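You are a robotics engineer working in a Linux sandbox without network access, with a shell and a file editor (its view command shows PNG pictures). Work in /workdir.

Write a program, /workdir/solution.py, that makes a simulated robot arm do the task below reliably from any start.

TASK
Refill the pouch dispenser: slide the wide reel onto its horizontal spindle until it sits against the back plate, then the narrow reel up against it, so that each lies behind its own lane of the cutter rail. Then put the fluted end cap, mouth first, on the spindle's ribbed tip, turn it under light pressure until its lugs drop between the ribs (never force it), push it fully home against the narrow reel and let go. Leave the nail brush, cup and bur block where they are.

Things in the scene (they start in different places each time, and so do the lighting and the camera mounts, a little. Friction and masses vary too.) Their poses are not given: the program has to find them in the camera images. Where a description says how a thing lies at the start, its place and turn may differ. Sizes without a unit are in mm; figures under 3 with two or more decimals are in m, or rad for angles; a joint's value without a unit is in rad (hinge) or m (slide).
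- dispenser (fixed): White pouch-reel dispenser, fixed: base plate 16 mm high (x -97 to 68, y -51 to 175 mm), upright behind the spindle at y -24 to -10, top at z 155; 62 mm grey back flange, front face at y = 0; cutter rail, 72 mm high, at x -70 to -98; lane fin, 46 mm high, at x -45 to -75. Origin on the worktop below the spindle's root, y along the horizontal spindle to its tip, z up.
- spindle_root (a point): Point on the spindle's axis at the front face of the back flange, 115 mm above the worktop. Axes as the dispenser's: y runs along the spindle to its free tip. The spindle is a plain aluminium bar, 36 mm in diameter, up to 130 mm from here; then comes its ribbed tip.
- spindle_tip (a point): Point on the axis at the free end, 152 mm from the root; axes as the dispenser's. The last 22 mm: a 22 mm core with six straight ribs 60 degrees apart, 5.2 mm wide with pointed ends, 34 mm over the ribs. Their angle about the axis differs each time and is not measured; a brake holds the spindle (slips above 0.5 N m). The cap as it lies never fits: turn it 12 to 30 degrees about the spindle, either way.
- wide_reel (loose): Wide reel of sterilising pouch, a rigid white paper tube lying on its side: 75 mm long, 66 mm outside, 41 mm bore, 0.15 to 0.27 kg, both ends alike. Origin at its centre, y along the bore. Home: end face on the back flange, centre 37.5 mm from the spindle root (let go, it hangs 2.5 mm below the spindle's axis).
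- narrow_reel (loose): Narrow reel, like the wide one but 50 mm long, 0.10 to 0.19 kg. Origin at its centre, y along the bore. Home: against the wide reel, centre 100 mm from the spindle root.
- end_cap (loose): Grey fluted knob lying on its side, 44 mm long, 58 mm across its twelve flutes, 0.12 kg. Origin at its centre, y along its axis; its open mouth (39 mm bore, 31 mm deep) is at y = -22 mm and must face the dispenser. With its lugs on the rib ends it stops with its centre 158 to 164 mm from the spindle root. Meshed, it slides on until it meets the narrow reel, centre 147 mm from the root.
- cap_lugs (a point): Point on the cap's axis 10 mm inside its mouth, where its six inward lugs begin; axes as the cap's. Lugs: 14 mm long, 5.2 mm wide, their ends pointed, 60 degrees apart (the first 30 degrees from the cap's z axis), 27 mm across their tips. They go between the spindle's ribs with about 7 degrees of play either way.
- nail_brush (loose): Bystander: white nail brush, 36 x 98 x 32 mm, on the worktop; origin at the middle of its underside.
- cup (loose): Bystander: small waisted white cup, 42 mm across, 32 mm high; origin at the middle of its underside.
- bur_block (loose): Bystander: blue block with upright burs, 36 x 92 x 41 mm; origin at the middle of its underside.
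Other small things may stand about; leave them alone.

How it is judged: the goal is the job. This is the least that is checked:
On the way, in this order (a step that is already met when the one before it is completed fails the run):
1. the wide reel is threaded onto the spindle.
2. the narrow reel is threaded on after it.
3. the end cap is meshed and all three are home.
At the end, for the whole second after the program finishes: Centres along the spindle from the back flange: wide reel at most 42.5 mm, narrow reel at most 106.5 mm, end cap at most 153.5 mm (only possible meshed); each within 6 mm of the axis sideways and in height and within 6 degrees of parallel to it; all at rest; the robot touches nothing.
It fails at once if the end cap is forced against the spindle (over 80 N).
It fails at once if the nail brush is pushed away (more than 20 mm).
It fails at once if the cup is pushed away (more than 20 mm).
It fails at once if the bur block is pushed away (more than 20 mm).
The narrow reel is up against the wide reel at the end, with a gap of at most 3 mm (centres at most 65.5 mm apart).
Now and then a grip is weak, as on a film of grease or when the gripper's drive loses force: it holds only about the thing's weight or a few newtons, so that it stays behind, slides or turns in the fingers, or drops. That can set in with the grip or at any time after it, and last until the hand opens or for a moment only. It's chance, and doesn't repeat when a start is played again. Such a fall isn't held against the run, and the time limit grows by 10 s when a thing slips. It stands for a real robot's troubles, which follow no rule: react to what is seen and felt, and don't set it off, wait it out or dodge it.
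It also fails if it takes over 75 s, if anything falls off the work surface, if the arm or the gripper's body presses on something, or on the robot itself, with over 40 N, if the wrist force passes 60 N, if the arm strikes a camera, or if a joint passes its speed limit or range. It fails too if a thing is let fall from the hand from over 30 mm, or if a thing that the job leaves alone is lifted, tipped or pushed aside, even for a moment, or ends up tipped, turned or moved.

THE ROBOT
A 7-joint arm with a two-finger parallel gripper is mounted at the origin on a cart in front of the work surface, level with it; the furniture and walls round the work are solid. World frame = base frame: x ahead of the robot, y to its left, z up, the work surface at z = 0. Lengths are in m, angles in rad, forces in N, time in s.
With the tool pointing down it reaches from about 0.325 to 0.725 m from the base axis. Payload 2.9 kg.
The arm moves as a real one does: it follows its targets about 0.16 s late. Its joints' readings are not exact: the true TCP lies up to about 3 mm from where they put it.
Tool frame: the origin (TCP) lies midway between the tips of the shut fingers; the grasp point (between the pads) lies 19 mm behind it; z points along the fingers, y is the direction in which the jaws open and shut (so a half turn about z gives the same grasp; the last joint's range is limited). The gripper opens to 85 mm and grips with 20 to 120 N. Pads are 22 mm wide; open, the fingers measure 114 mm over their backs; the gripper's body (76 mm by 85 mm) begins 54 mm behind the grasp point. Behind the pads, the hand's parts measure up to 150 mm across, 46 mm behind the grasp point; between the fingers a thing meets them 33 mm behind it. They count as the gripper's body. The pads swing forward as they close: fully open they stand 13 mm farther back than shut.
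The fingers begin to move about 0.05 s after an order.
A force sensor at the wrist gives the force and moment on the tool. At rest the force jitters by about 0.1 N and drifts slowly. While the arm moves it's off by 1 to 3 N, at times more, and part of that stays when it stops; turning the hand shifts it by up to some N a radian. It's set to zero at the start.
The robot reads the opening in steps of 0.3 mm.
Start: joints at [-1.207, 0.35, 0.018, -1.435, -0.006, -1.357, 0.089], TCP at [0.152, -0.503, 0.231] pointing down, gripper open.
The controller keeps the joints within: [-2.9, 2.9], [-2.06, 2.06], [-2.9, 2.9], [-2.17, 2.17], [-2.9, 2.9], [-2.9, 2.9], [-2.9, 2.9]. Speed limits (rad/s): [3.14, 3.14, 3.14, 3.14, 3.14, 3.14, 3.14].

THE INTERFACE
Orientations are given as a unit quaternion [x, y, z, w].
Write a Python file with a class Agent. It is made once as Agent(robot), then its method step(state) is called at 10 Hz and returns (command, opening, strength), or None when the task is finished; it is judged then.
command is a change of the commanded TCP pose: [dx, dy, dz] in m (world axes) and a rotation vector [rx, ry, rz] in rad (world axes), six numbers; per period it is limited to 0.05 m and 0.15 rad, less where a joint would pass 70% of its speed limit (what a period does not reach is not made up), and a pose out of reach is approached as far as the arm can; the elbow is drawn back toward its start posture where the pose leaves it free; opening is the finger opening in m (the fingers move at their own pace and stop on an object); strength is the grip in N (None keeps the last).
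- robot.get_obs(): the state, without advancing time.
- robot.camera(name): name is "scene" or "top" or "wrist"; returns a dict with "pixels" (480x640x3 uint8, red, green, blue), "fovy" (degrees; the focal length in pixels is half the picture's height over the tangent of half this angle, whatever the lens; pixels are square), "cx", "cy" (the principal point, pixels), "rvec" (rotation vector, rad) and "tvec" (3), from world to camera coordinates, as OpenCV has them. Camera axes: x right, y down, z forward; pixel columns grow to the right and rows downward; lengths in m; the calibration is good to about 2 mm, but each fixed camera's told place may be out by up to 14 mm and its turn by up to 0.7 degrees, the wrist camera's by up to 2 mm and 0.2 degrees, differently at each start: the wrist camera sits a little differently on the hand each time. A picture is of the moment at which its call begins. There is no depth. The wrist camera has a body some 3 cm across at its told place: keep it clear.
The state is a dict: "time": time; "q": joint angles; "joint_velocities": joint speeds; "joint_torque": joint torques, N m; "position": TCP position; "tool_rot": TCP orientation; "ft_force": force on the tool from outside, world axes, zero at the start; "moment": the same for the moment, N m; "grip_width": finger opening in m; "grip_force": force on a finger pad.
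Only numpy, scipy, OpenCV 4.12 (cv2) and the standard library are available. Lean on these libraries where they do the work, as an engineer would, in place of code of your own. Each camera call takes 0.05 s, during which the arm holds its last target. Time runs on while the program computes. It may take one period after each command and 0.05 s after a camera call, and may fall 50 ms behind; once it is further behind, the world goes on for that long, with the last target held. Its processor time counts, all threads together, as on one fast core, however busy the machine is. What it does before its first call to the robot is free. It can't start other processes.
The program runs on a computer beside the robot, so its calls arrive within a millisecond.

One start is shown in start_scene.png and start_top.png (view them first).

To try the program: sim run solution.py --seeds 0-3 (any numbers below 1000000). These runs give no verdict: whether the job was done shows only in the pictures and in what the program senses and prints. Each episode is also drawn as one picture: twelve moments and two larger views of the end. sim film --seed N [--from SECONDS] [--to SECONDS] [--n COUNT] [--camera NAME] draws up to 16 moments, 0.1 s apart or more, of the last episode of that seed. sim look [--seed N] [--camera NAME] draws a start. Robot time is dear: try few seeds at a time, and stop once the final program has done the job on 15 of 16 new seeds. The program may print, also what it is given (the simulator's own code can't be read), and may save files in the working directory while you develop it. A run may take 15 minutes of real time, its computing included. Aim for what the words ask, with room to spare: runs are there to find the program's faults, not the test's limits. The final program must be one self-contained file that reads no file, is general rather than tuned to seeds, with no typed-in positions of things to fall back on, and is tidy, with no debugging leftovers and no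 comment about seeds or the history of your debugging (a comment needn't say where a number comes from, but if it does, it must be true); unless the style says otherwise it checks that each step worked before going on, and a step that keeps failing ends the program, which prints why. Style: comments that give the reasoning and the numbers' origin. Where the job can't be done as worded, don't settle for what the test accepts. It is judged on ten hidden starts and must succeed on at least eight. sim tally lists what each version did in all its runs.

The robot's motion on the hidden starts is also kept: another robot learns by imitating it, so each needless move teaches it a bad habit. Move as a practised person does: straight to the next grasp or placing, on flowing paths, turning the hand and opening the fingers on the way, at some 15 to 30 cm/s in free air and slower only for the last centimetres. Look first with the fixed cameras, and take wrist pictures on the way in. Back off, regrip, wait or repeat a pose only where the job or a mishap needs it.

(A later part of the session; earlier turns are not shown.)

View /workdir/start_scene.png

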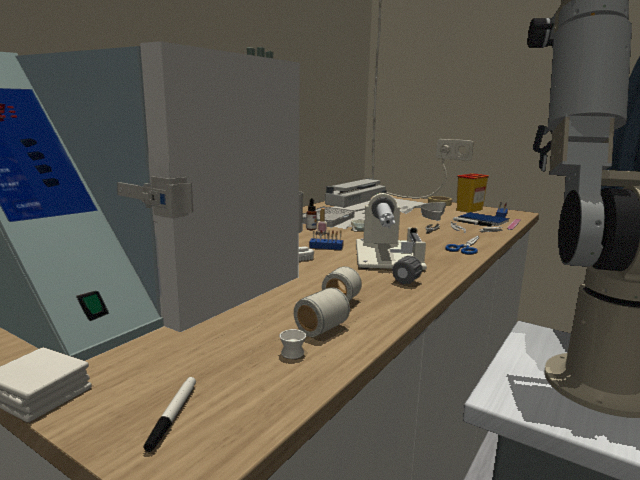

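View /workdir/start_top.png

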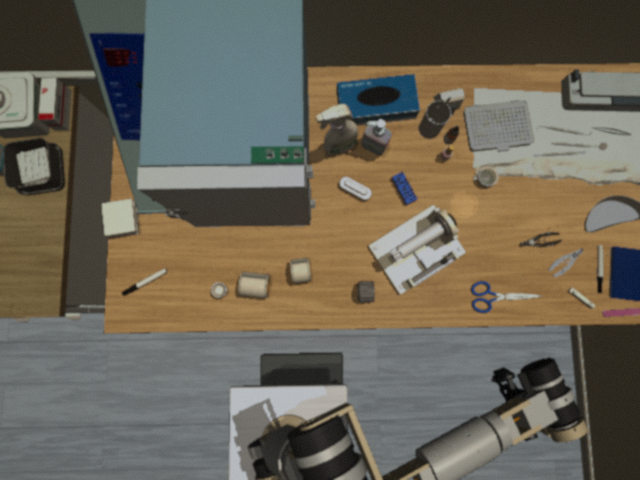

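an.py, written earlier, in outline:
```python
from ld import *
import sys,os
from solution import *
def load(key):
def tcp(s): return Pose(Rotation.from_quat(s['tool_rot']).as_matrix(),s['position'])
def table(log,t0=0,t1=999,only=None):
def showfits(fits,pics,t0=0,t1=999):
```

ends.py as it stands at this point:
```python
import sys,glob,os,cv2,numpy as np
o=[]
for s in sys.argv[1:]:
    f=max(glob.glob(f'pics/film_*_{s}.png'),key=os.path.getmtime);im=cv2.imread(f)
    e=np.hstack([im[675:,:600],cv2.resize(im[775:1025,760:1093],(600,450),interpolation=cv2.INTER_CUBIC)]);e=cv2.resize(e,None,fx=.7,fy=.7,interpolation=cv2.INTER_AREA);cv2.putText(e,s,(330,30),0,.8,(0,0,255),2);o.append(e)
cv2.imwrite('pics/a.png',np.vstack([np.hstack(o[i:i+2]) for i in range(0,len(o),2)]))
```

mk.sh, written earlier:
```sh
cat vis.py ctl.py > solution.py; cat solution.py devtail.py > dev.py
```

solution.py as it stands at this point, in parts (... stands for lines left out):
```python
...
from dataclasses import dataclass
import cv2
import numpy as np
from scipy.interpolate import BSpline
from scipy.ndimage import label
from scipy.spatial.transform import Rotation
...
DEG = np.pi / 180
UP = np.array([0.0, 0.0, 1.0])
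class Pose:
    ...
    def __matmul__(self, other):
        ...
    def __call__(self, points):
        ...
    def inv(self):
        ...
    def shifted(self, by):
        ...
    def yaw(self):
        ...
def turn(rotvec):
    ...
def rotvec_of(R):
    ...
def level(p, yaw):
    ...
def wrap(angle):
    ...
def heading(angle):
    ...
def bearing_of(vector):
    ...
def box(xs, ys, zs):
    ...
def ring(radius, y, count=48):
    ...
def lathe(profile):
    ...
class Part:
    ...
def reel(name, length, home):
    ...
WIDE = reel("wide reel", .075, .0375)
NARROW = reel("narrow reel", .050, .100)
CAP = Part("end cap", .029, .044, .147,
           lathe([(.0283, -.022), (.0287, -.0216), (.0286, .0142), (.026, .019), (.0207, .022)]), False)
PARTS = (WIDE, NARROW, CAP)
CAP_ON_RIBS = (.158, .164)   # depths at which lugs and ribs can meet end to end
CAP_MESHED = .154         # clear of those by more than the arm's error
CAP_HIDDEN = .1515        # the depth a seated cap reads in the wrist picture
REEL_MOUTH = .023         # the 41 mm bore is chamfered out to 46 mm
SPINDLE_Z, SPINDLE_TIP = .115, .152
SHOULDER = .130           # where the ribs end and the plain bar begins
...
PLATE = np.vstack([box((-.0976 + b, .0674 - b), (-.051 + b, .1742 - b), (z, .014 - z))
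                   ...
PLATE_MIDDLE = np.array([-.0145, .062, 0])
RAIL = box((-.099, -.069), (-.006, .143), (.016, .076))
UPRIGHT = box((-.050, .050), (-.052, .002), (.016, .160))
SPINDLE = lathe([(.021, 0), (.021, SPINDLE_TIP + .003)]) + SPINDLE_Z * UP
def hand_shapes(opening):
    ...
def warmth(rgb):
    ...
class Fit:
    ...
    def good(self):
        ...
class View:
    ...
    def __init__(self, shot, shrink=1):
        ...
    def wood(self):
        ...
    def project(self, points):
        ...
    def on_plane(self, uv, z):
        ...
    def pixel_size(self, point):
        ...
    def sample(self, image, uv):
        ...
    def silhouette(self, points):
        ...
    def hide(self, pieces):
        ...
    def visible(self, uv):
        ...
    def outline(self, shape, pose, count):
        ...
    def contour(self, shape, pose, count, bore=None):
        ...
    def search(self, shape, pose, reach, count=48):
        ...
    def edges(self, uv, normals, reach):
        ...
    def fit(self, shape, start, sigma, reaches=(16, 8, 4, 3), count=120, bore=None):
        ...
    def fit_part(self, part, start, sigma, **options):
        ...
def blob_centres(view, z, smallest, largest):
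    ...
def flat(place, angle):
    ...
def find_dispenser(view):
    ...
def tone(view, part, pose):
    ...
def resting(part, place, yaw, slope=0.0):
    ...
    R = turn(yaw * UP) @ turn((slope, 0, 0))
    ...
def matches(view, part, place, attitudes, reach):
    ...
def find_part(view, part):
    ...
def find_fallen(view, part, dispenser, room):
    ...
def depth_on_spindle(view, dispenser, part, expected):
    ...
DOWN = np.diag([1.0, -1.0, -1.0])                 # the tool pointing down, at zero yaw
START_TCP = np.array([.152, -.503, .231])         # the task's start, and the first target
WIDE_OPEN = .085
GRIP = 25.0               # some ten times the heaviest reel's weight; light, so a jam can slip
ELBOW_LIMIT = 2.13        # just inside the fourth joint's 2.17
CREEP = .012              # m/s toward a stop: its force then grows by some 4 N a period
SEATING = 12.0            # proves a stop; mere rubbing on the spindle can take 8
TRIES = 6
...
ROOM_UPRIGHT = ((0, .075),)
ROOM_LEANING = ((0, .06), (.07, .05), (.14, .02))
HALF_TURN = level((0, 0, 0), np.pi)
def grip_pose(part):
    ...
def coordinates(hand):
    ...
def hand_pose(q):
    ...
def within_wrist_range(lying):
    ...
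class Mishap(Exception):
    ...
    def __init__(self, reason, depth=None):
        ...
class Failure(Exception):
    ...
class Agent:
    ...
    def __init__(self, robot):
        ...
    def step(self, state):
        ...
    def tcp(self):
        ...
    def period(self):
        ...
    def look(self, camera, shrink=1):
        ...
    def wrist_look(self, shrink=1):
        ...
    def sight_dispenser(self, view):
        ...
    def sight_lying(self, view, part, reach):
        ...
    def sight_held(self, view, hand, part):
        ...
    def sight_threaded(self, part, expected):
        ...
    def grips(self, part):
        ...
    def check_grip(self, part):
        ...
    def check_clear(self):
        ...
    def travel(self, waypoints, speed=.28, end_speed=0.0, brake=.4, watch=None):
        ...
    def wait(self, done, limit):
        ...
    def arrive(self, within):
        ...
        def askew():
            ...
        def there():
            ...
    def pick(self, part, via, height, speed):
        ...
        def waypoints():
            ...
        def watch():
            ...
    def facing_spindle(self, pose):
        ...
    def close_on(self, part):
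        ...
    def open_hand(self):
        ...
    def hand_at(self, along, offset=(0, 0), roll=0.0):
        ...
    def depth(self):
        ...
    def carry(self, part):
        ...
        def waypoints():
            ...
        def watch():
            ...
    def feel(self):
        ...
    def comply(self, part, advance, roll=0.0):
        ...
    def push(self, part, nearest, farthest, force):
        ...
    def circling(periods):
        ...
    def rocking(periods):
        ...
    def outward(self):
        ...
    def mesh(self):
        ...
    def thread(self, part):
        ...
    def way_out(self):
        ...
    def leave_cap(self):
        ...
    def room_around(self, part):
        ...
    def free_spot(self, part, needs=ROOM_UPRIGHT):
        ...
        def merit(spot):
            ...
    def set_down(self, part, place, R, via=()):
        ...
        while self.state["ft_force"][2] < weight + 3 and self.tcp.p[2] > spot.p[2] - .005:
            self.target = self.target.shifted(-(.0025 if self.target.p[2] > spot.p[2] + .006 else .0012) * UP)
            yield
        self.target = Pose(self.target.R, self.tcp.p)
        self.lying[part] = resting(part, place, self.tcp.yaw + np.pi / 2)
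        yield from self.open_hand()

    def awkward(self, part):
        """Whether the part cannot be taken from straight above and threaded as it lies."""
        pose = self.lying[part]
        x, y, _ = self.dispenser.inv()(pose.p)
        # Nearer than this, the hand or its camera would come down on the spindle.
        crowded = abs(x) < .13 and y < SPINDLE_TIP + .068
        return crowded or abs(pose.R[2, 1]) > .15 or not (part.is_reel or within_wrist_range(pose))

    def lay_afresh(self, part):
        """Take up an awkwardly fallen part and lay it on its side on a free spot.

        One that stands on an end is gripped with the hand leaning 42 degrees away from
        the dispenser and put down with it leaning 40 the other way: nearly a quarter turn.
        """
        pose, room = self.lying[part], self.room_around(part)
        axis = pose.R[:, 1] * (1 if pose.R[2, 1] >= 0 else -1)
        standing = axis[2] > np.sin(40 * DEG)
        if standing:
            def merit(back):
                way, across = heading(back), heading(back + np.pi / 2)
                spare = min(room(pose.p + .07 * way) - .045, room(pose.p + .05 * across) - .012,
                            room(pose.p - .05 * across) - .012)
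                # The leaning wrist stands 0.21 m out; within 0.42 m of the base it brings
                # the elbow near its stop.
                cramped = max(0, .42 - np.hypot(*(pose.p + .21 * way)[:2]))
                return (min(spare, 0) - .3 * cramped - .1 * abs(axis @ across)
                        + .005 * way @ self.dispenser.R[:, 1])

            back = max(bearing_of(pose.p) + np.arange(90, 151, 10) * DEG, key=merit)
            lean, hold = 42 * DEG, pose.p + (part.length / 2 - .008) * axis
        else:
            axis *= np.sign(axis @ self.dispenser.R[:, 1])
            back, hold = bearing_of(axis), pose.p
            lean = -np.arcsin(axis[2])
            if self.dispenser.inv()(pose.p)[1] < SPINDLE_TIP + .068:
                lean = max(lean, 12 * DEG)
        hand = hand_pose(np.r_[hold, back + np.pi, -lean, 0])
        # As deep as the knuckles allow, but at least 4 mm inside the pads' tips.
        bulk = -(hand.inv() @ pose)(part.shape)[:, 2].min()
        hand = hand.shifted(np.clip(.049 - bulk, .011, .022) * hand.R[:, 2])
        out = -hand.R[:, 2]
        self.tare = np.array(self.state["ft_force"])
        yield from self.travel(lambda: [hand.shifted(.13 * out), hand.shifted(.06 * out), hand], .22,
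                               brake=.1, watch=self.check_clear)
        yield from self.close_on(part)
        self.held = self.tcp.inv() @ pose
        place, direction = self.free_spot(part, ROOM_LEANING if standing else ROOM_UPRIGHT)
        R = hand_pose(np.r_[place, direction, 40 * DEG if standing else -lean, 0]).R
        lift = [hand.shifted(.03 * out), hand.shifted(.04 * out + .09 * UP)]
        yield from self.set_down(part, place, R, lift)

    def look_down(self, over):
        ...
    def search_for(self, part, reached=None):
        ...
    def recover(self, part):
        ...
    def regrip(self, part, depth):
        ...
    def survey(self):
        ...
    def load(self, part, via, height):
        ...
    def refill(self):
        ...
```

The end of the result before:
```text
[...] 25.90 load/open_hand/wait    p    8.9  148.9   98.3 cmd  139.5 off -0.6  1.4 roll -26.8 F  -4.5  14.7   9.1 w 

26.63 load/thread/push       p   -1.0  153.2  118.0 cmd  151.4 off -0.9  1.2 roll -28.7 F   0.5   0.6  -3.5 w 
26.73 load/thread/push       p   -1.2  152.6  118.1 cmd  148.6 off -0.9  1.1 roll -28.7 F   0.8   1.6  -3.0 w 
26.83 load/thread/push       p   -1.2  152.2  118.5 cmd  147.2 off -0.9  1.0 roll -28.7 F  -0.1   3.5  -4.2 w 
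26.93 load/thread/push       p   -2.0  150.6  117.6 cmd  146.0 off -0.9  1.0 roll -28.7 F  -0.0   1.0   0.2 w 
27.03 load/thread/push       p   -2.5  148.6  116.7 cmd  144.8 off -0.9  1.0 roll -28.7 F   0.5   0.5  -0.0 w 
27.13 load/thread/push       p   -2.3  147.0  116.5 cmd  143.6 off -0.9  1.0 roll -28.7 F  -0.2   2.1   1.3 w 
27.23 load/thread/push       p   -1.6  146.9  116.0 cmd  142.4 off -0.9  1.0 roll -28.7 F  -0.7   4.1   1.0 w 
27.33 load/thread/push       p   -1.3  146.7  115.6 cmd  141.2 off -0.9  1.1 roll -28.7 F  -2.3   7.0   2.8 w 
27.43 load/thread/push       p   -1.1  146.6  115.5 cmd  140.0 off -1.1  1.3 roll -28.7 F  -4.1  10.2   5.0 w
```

```bash
cd /workdir && sim tally | tail -25; cmp <(cat vis.py ctl.py) solution.py && echo same; grep -n -E "^import|^from|open\(" solution.py; python -c "
from an import *
o=[]
for key in (1767950,1788159,1774890,1803315):
  log,fits,pics=load(key);a=pics[0]['shot']['pixels'].astype(int);b=pics[-1]['shot']['pixels'].astype(int)
  o.append(np.clip(np.abs(a-b)*3,0,255).astype(np.uint8))
  v=[np.linalg.norm(l['st']['position']-k['st']['position'])/(l['st']['time']-k['st']['time']) for k,l in zip(log,log[1:])];print(key,round(max(v),2))
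save('a',grid(o,2))"
```

View /workdir/pics/a.png

```text
versions 1-5: 30 runs
version 6, touch.py: 3 runs, on seeds 9-11; peak wrist force 19 N, highest fall 0 mm, largest shift of a thing to be left alone 0 mm
version 7, inj.py: 6 runs, on seeds 3,5-8,12; peak wrist force 15 N, highest fall 66 mm, largest shift of a thing to be left alone 0 mm
version 8, inj.py: 4 runs, on seeds 3,6-8; peak wrist force 18 N, highest fall 61 mm, largest shift of a thing to be left alone 0 mm
version 9, inj.py: 2 runs, on seeds 6,8; peak wrist force 19 N, highest fall 50 mm, largest shift of a thing to be left alone 0 mm
version 10, inj.py: 4 runs, on seeds 1-2,4,11; peak wrist force 30 N, highest fall 52 mm, largest shift of a thing to be left alone 26 mm
version 11, dev.py: 2 runs, on seeds 1,9; peak wrist force 19 N, highest fall 1 mm, largest shift of a thing to be left alone 0 mm
version 12, dev.py: 4 runs, on seeds 100-103; peak wrist force 23 N, highest fall 0 mm, largest shift of a thing to be left alone 0 mm
version 13, inj.py: 3 runs, on seeds 1,100-101; peak wrist force 19 N, highest fall 0 mm, largest shift of a thing to be left alone 0 mm
version 14, dev.py: 4 runs, on seeds 200-203; peak wrist force 22 N, highest fall 1 mm, largest shift of a thing to be left alone 0 mm
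version 15, dev.py: 4 runs, on seeds 200,204-206; peak wrist force 20 N, highest fall 0 mm, largest shift of a thing to be left alone 0 mm
version 16, dev.py: 5 runs, on seeds 200,204-207; peak wrist force 19 N, highest fall 0 mm, largest shift of a thing to be left alone 0 mm
version 17, solution.py as it stands: 12 runs, on seeds 208-219; peak wrist force 24 N, highest fall 1 mm, largest shift of a thing to be left alone 0 mm
same
8:from dataclasses import dataclass
10:import cv2
11:import numpy as np
12:from scipy.interpolate import BSpline
13:from scipy.ndimage import label
14:from scipy.spatial.transform import Rotation
1767950 0.3
1788159 0.26
1774890 0.29
1803315 0.3
```

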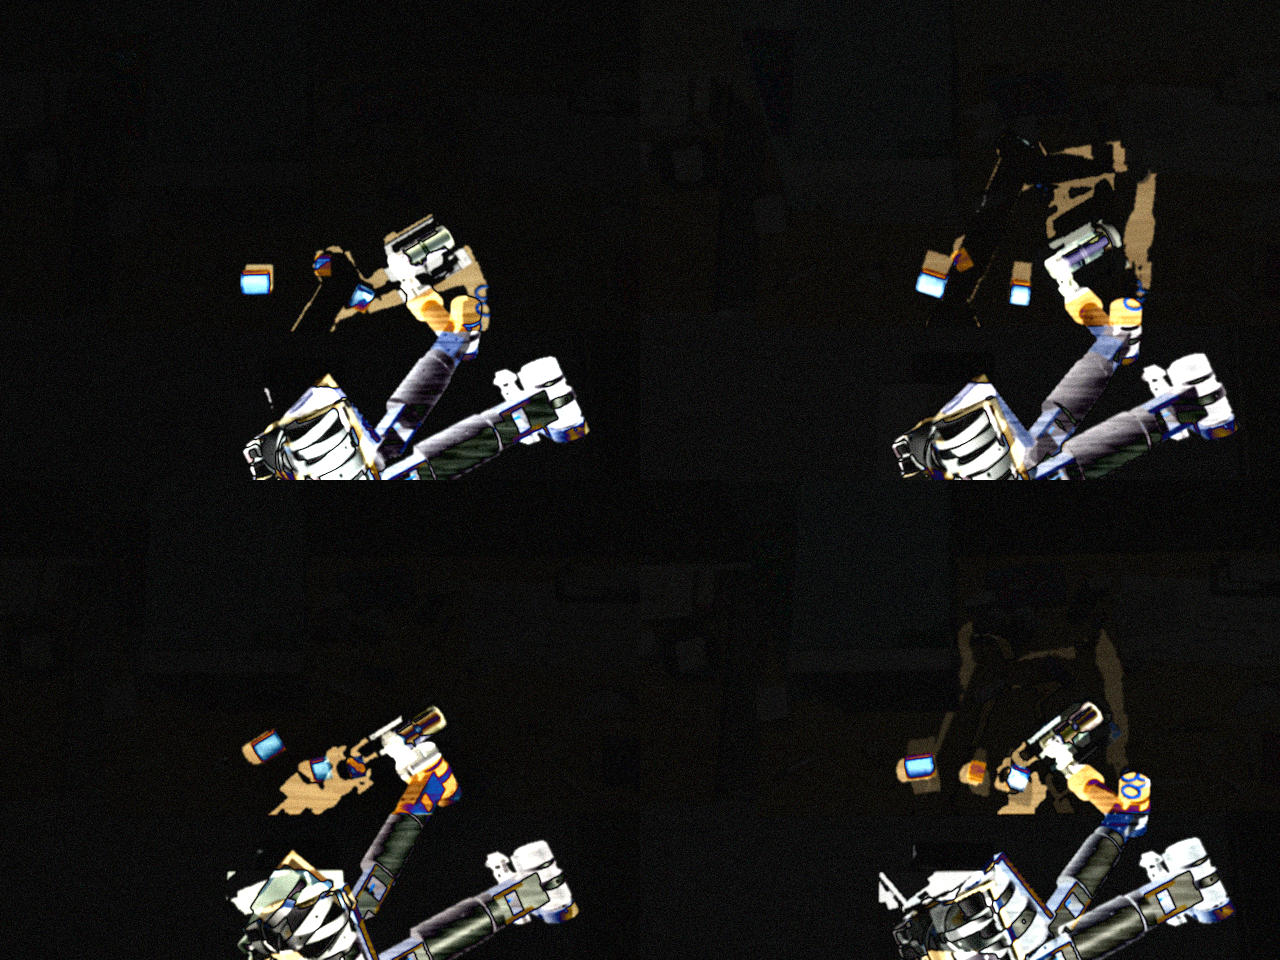

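```bash
cd /workdir && sim tally | head -8; python -c "
from an import *
o=[]
for key in (1833822,1786535,1762618):
  log,fits,pics=load(key);a=pics[0]['shot']['pixels'].astype(int);b=pics[-1]['shot']['pixels'].astype(int)
  o+= [a.astype(np.uint8),np.clip(np.abs(a-b)*3,0,255).astype(np.uint8)]
save('a',grid(o,2))"
```

View /workdir/pics/a.png

```text
versions 1-5: 30 runs
version 6, touch.py: 3 runs, on seeds 9-11; peak wrist force 19 N, highest fall 0 mm, largest shift of a thing to be left alone 0 mm
version 7, inj.py: 6 runs, on seeds 3,5-8,12; peak wrist force 15 N, highest fall 66 mm, largest shift of a thing to be left alone 0 mm
version 8, inj.py: 4 runs, on seeds 3,6-8; peak wrist force 18 N, highest fall 61 mm, largest shift of a thing to be left alone 0 mm
version 9, inj.py: 2 runs, on seeds 6,8; peak wrist force 19 N, highest fall 50 mm, largest shift of a thing to be left alone 0 mm
version 10, inj.py: 4 runs, on seeds 1-2,4,11; peak wrist force 30 N, highest fall 52 mm, largest shift of a thing to be left alone 26 mm
version 11, dev.py: 2 runs, on seeds 1,9; peak wrist force 19 N, highest fall 1 mm, largest shift of a thing to be left alone 0 mm
version 12, dev.py: 4 runs, on seeds 100-103; peak wrist force 23 N, highest fall 0 mm, largest shift of a thing to be left alone 0 mm
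```

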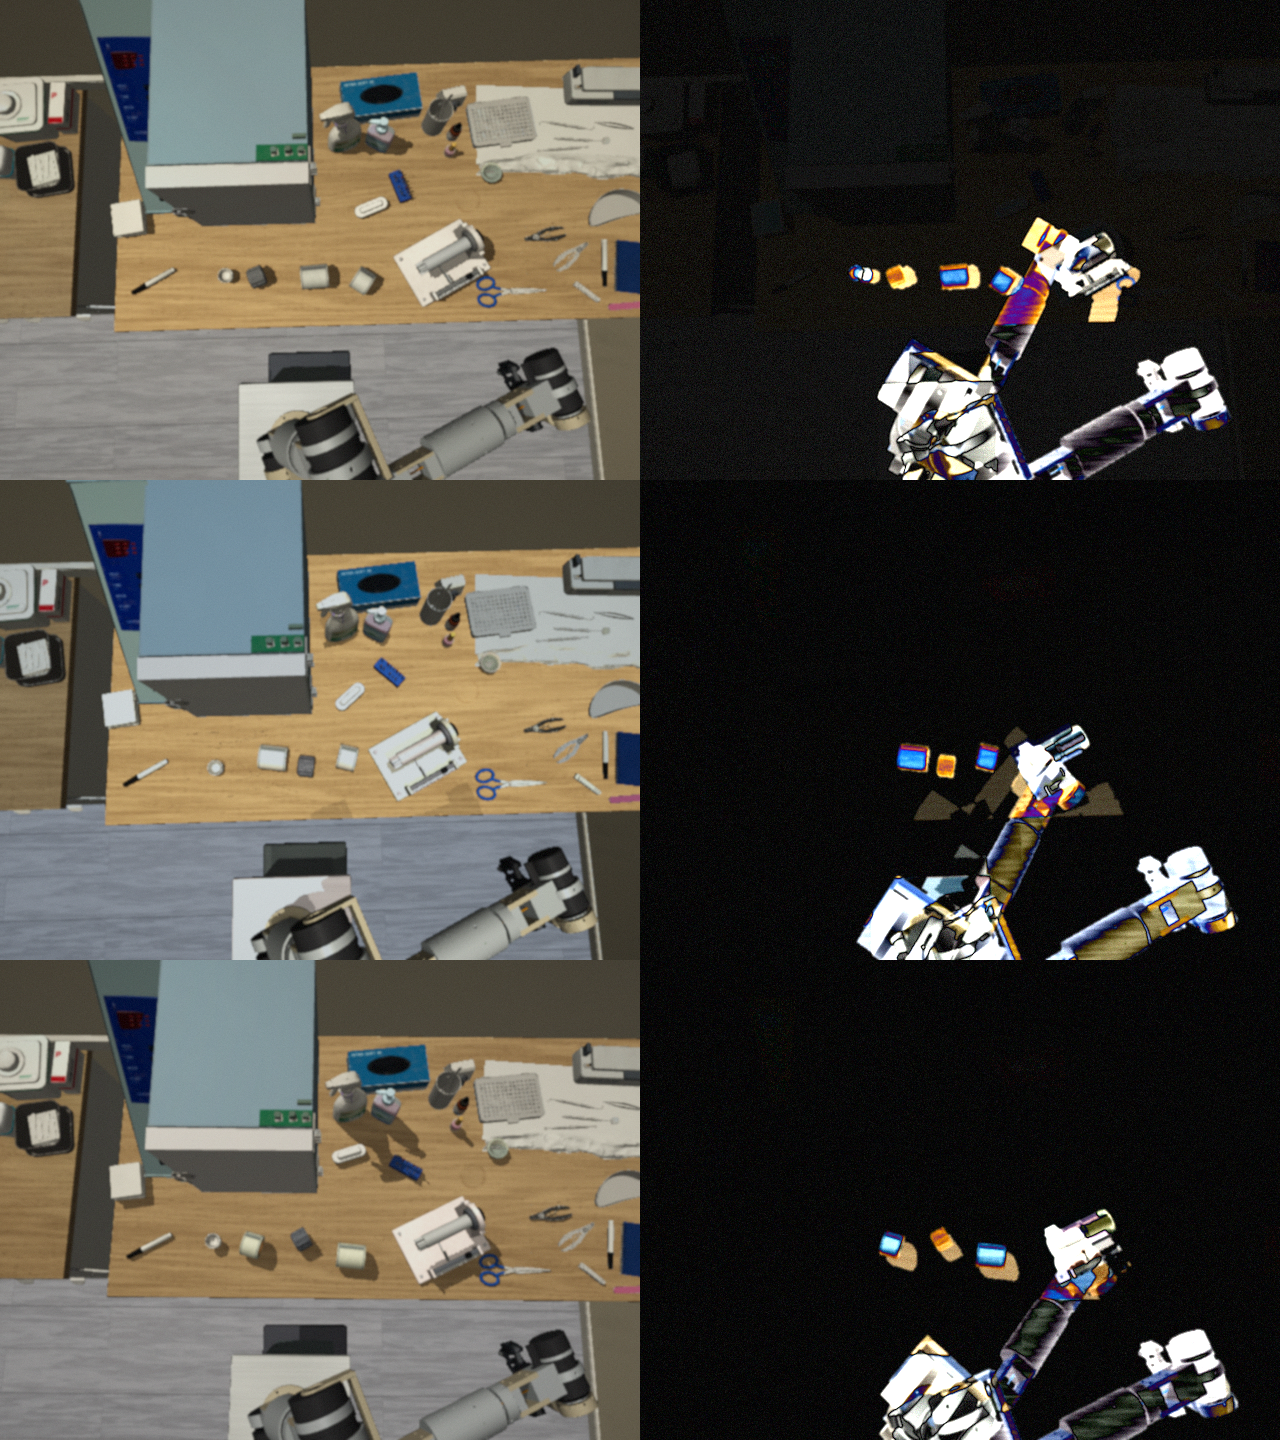

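```bash
cd /workdir && sim film --seed 2 --from 19.5 --to 31 --n 16 --camera scene; sim tally --help 2>&1 | head; python -c "
from an import *
log,fits,pics=load(1833822)
last=None
for l in log:
  ph='/'.join(l['phase'].split('/')[1:4])
  if l['st']['time']>18 and ph!=last: print(round(l['st']['time'],1),ph,(l['st']['position']*1000).round())
  last=ph
I=[i for i,p in enumerate(pics) if 20<p['state']['time']<34];print(I)
sheet(pics,fits,I[::max(1,len(I)//12)][:12],c=4,sc=.6)"; cp $(ls -t pics/part_*_2.png|head -1) pics/b.png
```

View /workdir/pics/b.png

View /workdir/pics/a.png

```text
picture: /workdir/pics/part_3_2.png
usage: sim tally [-h] [program]

positional arguments:
  program

options:
  -h, --help  show this help message and exit
20.6 pick/close_on/arrive [439. 110.  15.]
20.6 pick/close_on [440. 110.  11.]
20.8 pick/close_on/wait [440. 109.  10.]
20.9 carry/travel [440. 109.   9.]
22.2 recover/set_down/travel [431.  20. 105.]
22.4 recover/open_hand/wait [422. -22. 103.]
22.8 recover/search_for/look_down [420. -22.  89.]
24.0 recover/lay_afresh/travel [404.  11. 218.]
27.3 recover/lay_afresh/close_on [431. 144.  23.]
28.0 recover/lay_afresh/set_down [428. 142.  19.]
31.9 recover/search_for/look_down [403. 113.  18.]
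34.1 pick/travel [400. 156. 221.]
36.1 pick/close_on/arrive [405. 115.  15.]
36.3 pick/close_on [404. 115.  10.]
36.4 pick/close_on/wait [404. 116.  10.]
36.6 carry/travel [404. 116.   9.]
39.6 thread/push [ 423. -296.   95.]
42.1 open_hand/wait [ 442. -333.   94.]
42.3  [ 446. -336.   95.]
[51, 52, 53, 54, 55, 56, 57, 58, 59, 60, 61, 62]
```

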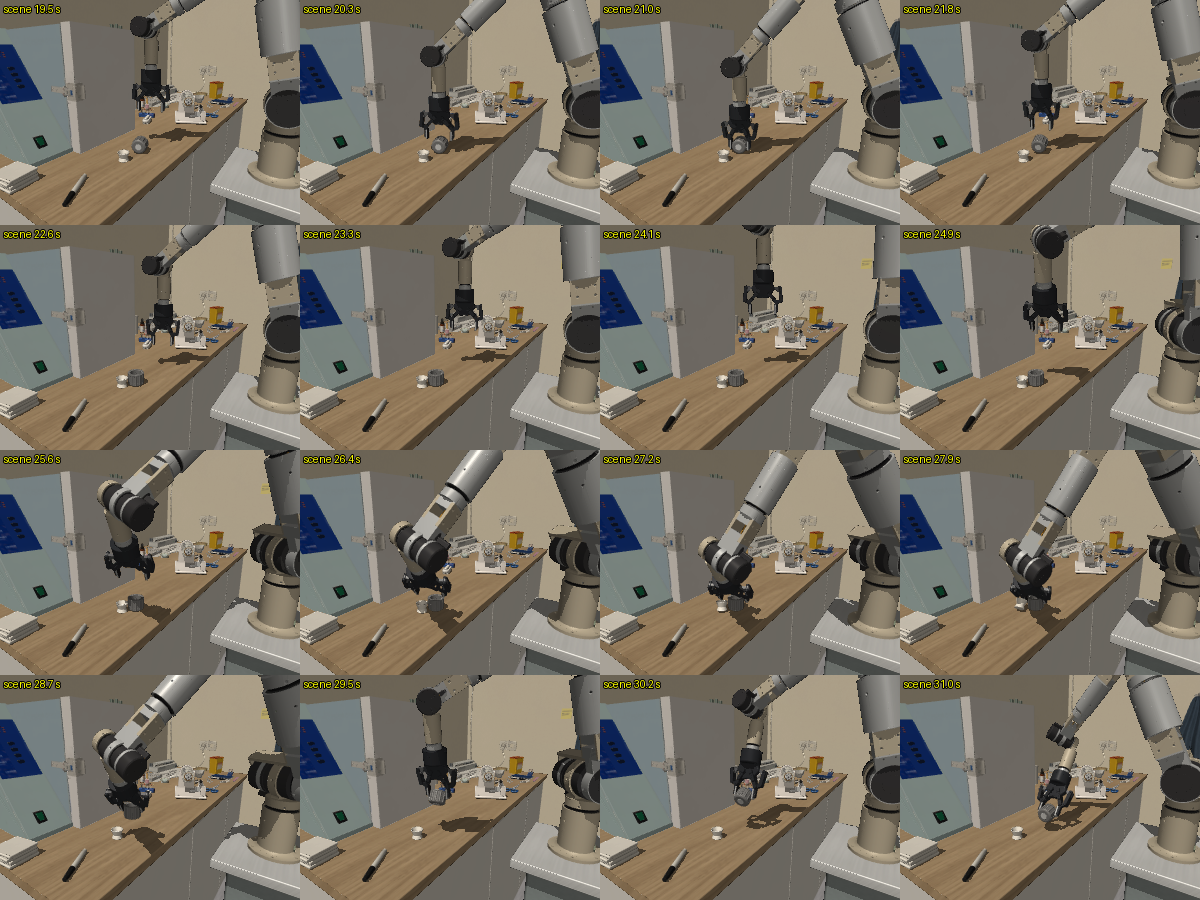

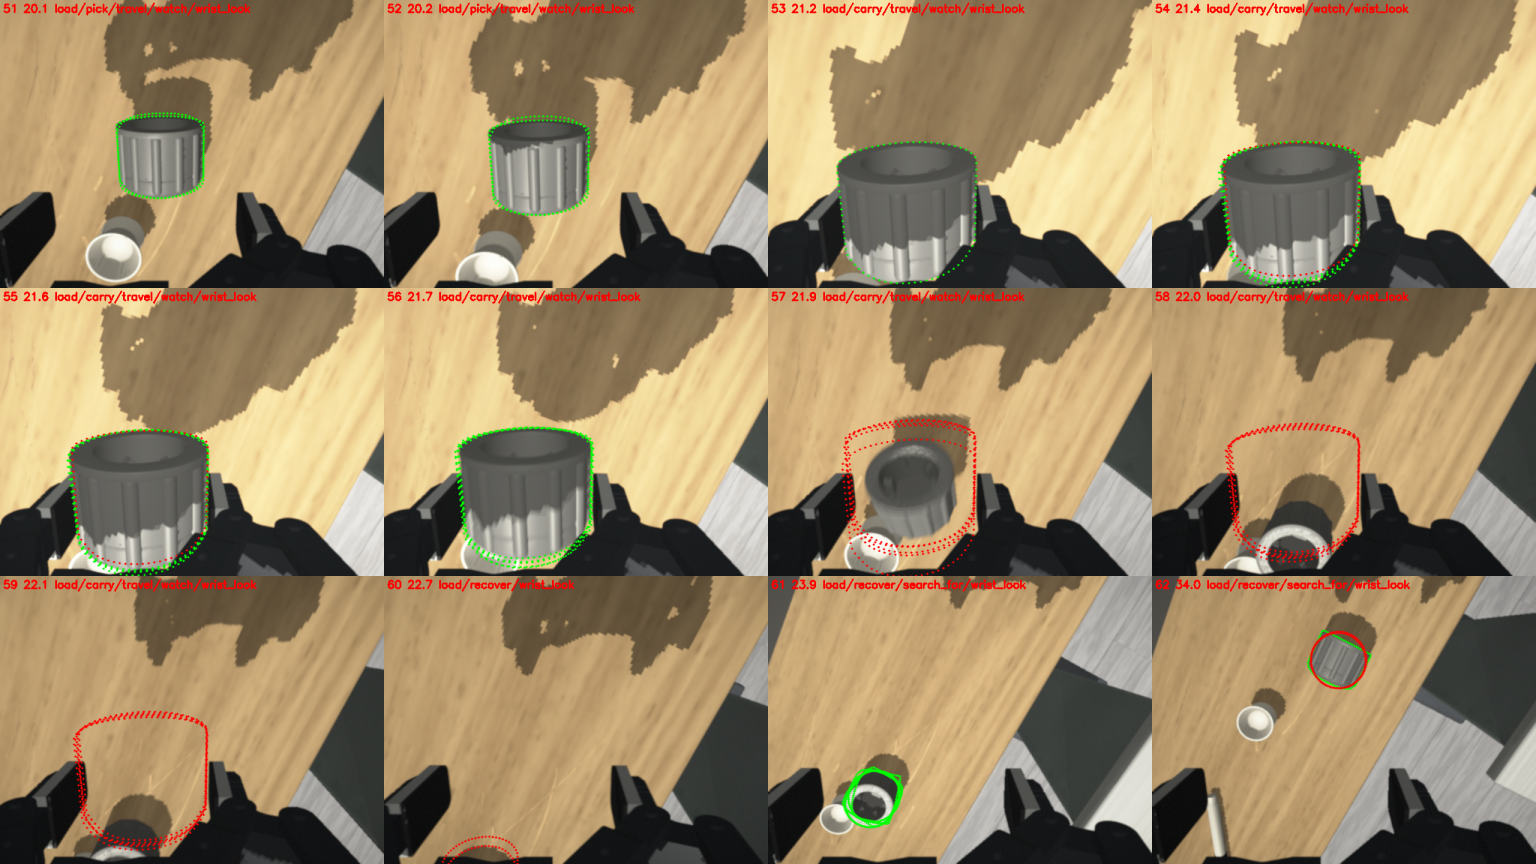

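```bash
cd /workdir && cp solution.py tested16.txt && python - <<'E'
s=open('ctl.py').read()
def rep(a,b):
    global s
    assert s.count(a)==1,a
    s=s.replace(a,b)
rep('''    def awkward(self, part):
''','''    def under_spindle(self, pose):
        """Whether the hand or its camera would meet the spindle when straight above this pose."""
        x, y, _ = self.dispenser.inv()(pose.p)
        return abs(x) < .13 and y < SPINDLE_TIP + .068

    def awkward(self, part):
''')
rep('''        x, y, _ = self.dispenser.inv()(pose.p)
        # Nearer than this, the hand or its camera would come down on the spindle.
        crowded = abs(x) < .13 and y < SPINDLE_TIP + .068
        return crowded or abs(pose.R[2, 1]) > .15 or not (part.is_reel or within_wrist_range(pose))
''','''        return (self.under_spindle(pose) or abs(pose.R[2, 1]) > .15
                or not (part.is_reel or within_wrist_range(pose)))
''')
rep('''        lift = [hand.shifted(.03 * out), hand.shifted(.04 * out + .09 * UP)]
''','''        # Straight up where there is headroom: a slanting lift would sweep a neighbour along.
        rise = out if self.under_spindle(pose) else UP
        lift = [hand.shifted(.03 * rise), hand.shifted(.04 * rise + .09 * UP)]
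''')
open('ctl.py','w').write(s)
E
sh mk.sh; python -m pyflakes solution.py; (cat dev.py inj.txt; echo "PLANS={1833822:(2,'z',.05,4),0:0}") > inj.py; sim run inj.py --seeds 2; sim tally | tail -1; sim film --seed 2 --from 21 --to 32 --n 16 --camera scene; cp $(ls -t pics/part_*_2.png|head -1) pics/b.png
```

View /workdir/pics/b.png

```text
seed 2: ran (45.37 s, 0.17 s of it while the program computed)
  peaks (forces smoothed over 0.04 s; joint_speed as a share of its limit): {'wrist_N': 17.57, 'joint_speed': 0.38}
  printed:
    plan (2, 'z', 0.05, 4)
      9.3 wide reel 13.4 0.0375 0.0374 0
      17.8 narrow reel 13.9 0.0995 0.0998 0
    inject at 22.1 0.368 0.052
    22.8 s: the end cap slipped in the fingers
    23.0 s: the end cap is not in the fingers
      43.1 end cap 13.2 0.1507 0.1471 0
      left 0.14925
    end t=43.9
    key 1833822
seed 2 drawn, picture: /workdir/pics/film_84_2.png
1 run
The program as it stands hasn't run.
picture: /workdir/pics/part_4_2.png
```

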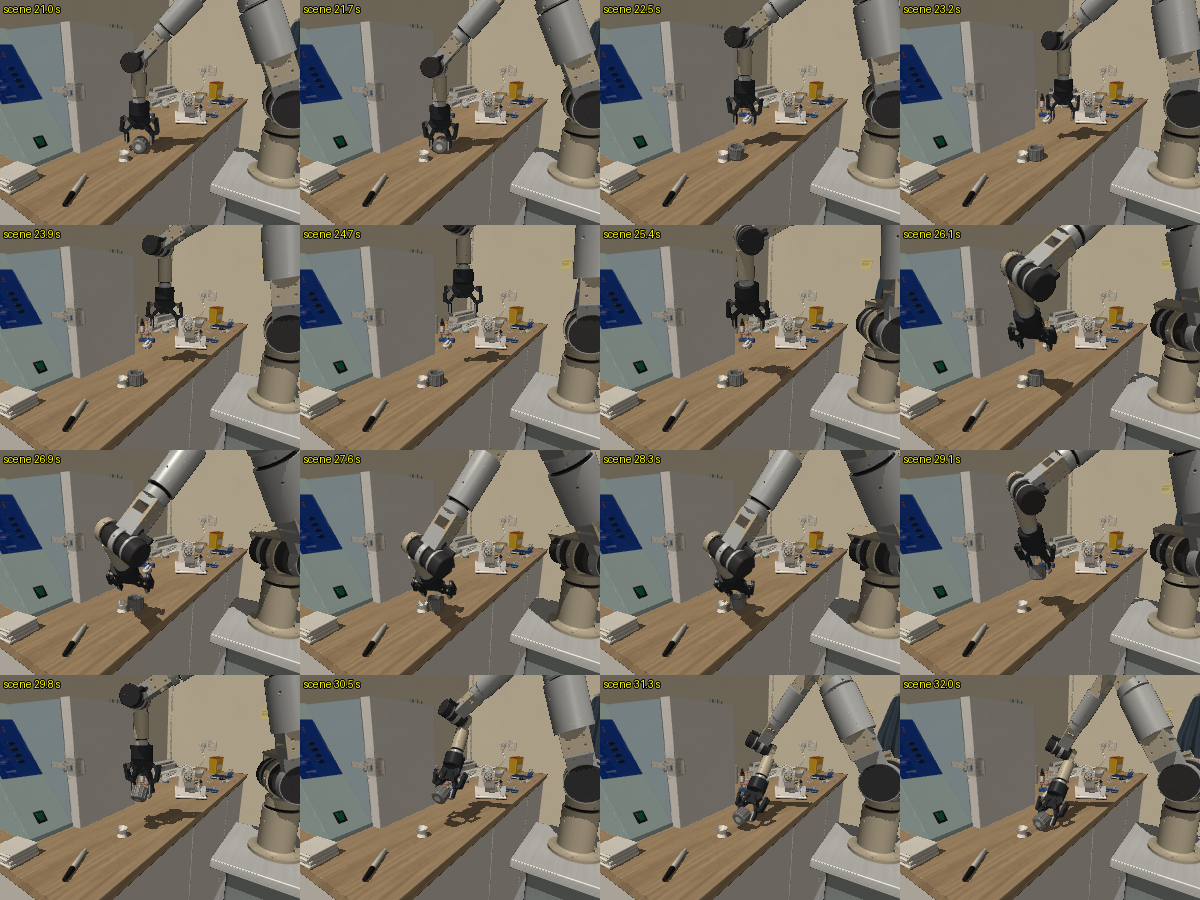

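```bash
cd /workdir && sim run solution.py --seeds 220-221 | grep -v drawn; sim tally | tail -2; diff tested16.txt solution.py | grep -c '^[<>]'; python ends.py 220 221
```

View /workdir/pics/a.png

```text
seed 220: ran (32.04 s, 0.09 s of it while the program computed)
  peaks (forces smoothed over 0.04 s; joint_speed as a share of its limit): {'wrist_N': 21.88, 'joint_speed': 0.35}
seed 221: ran (31.99 s, 0.09 s of it while the program computed)
  peaks (forces smoothed over 0.04 s; joint_speed as a share of its limit): {'wrist_N': 19.86, 'joint_speed': 0.39}
2 run
version 18, inj.py: 1 runs, on seeds 2; peak wrist force 18 N, highest fall 34 mm, largest shift of a thing to be left alone 7 mm
version 19, solution.py as it stands: 2 runs, on seeds 220-221; peak wrist force 22 N, highest fall 1 mm, largest shift of a thing to be left alone 0 mm
15
```

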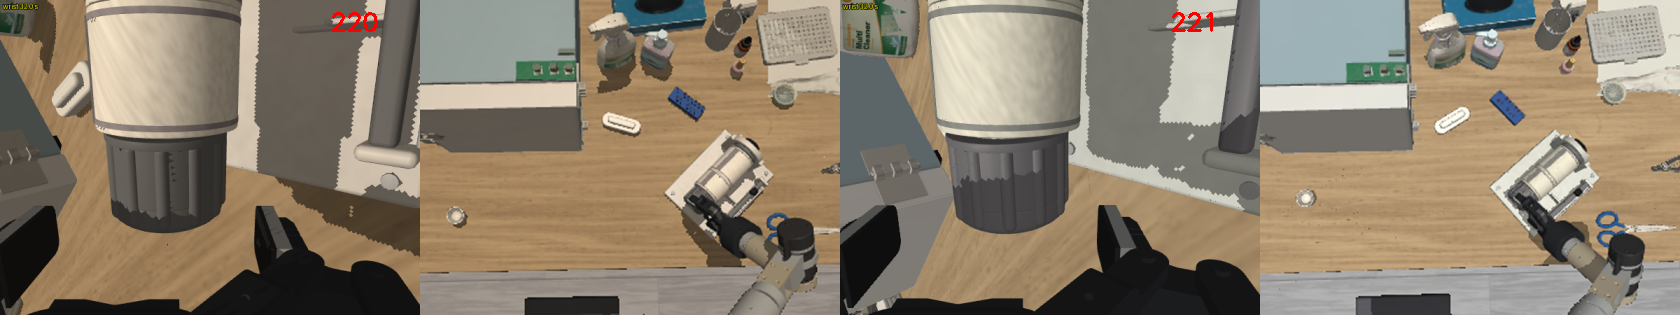

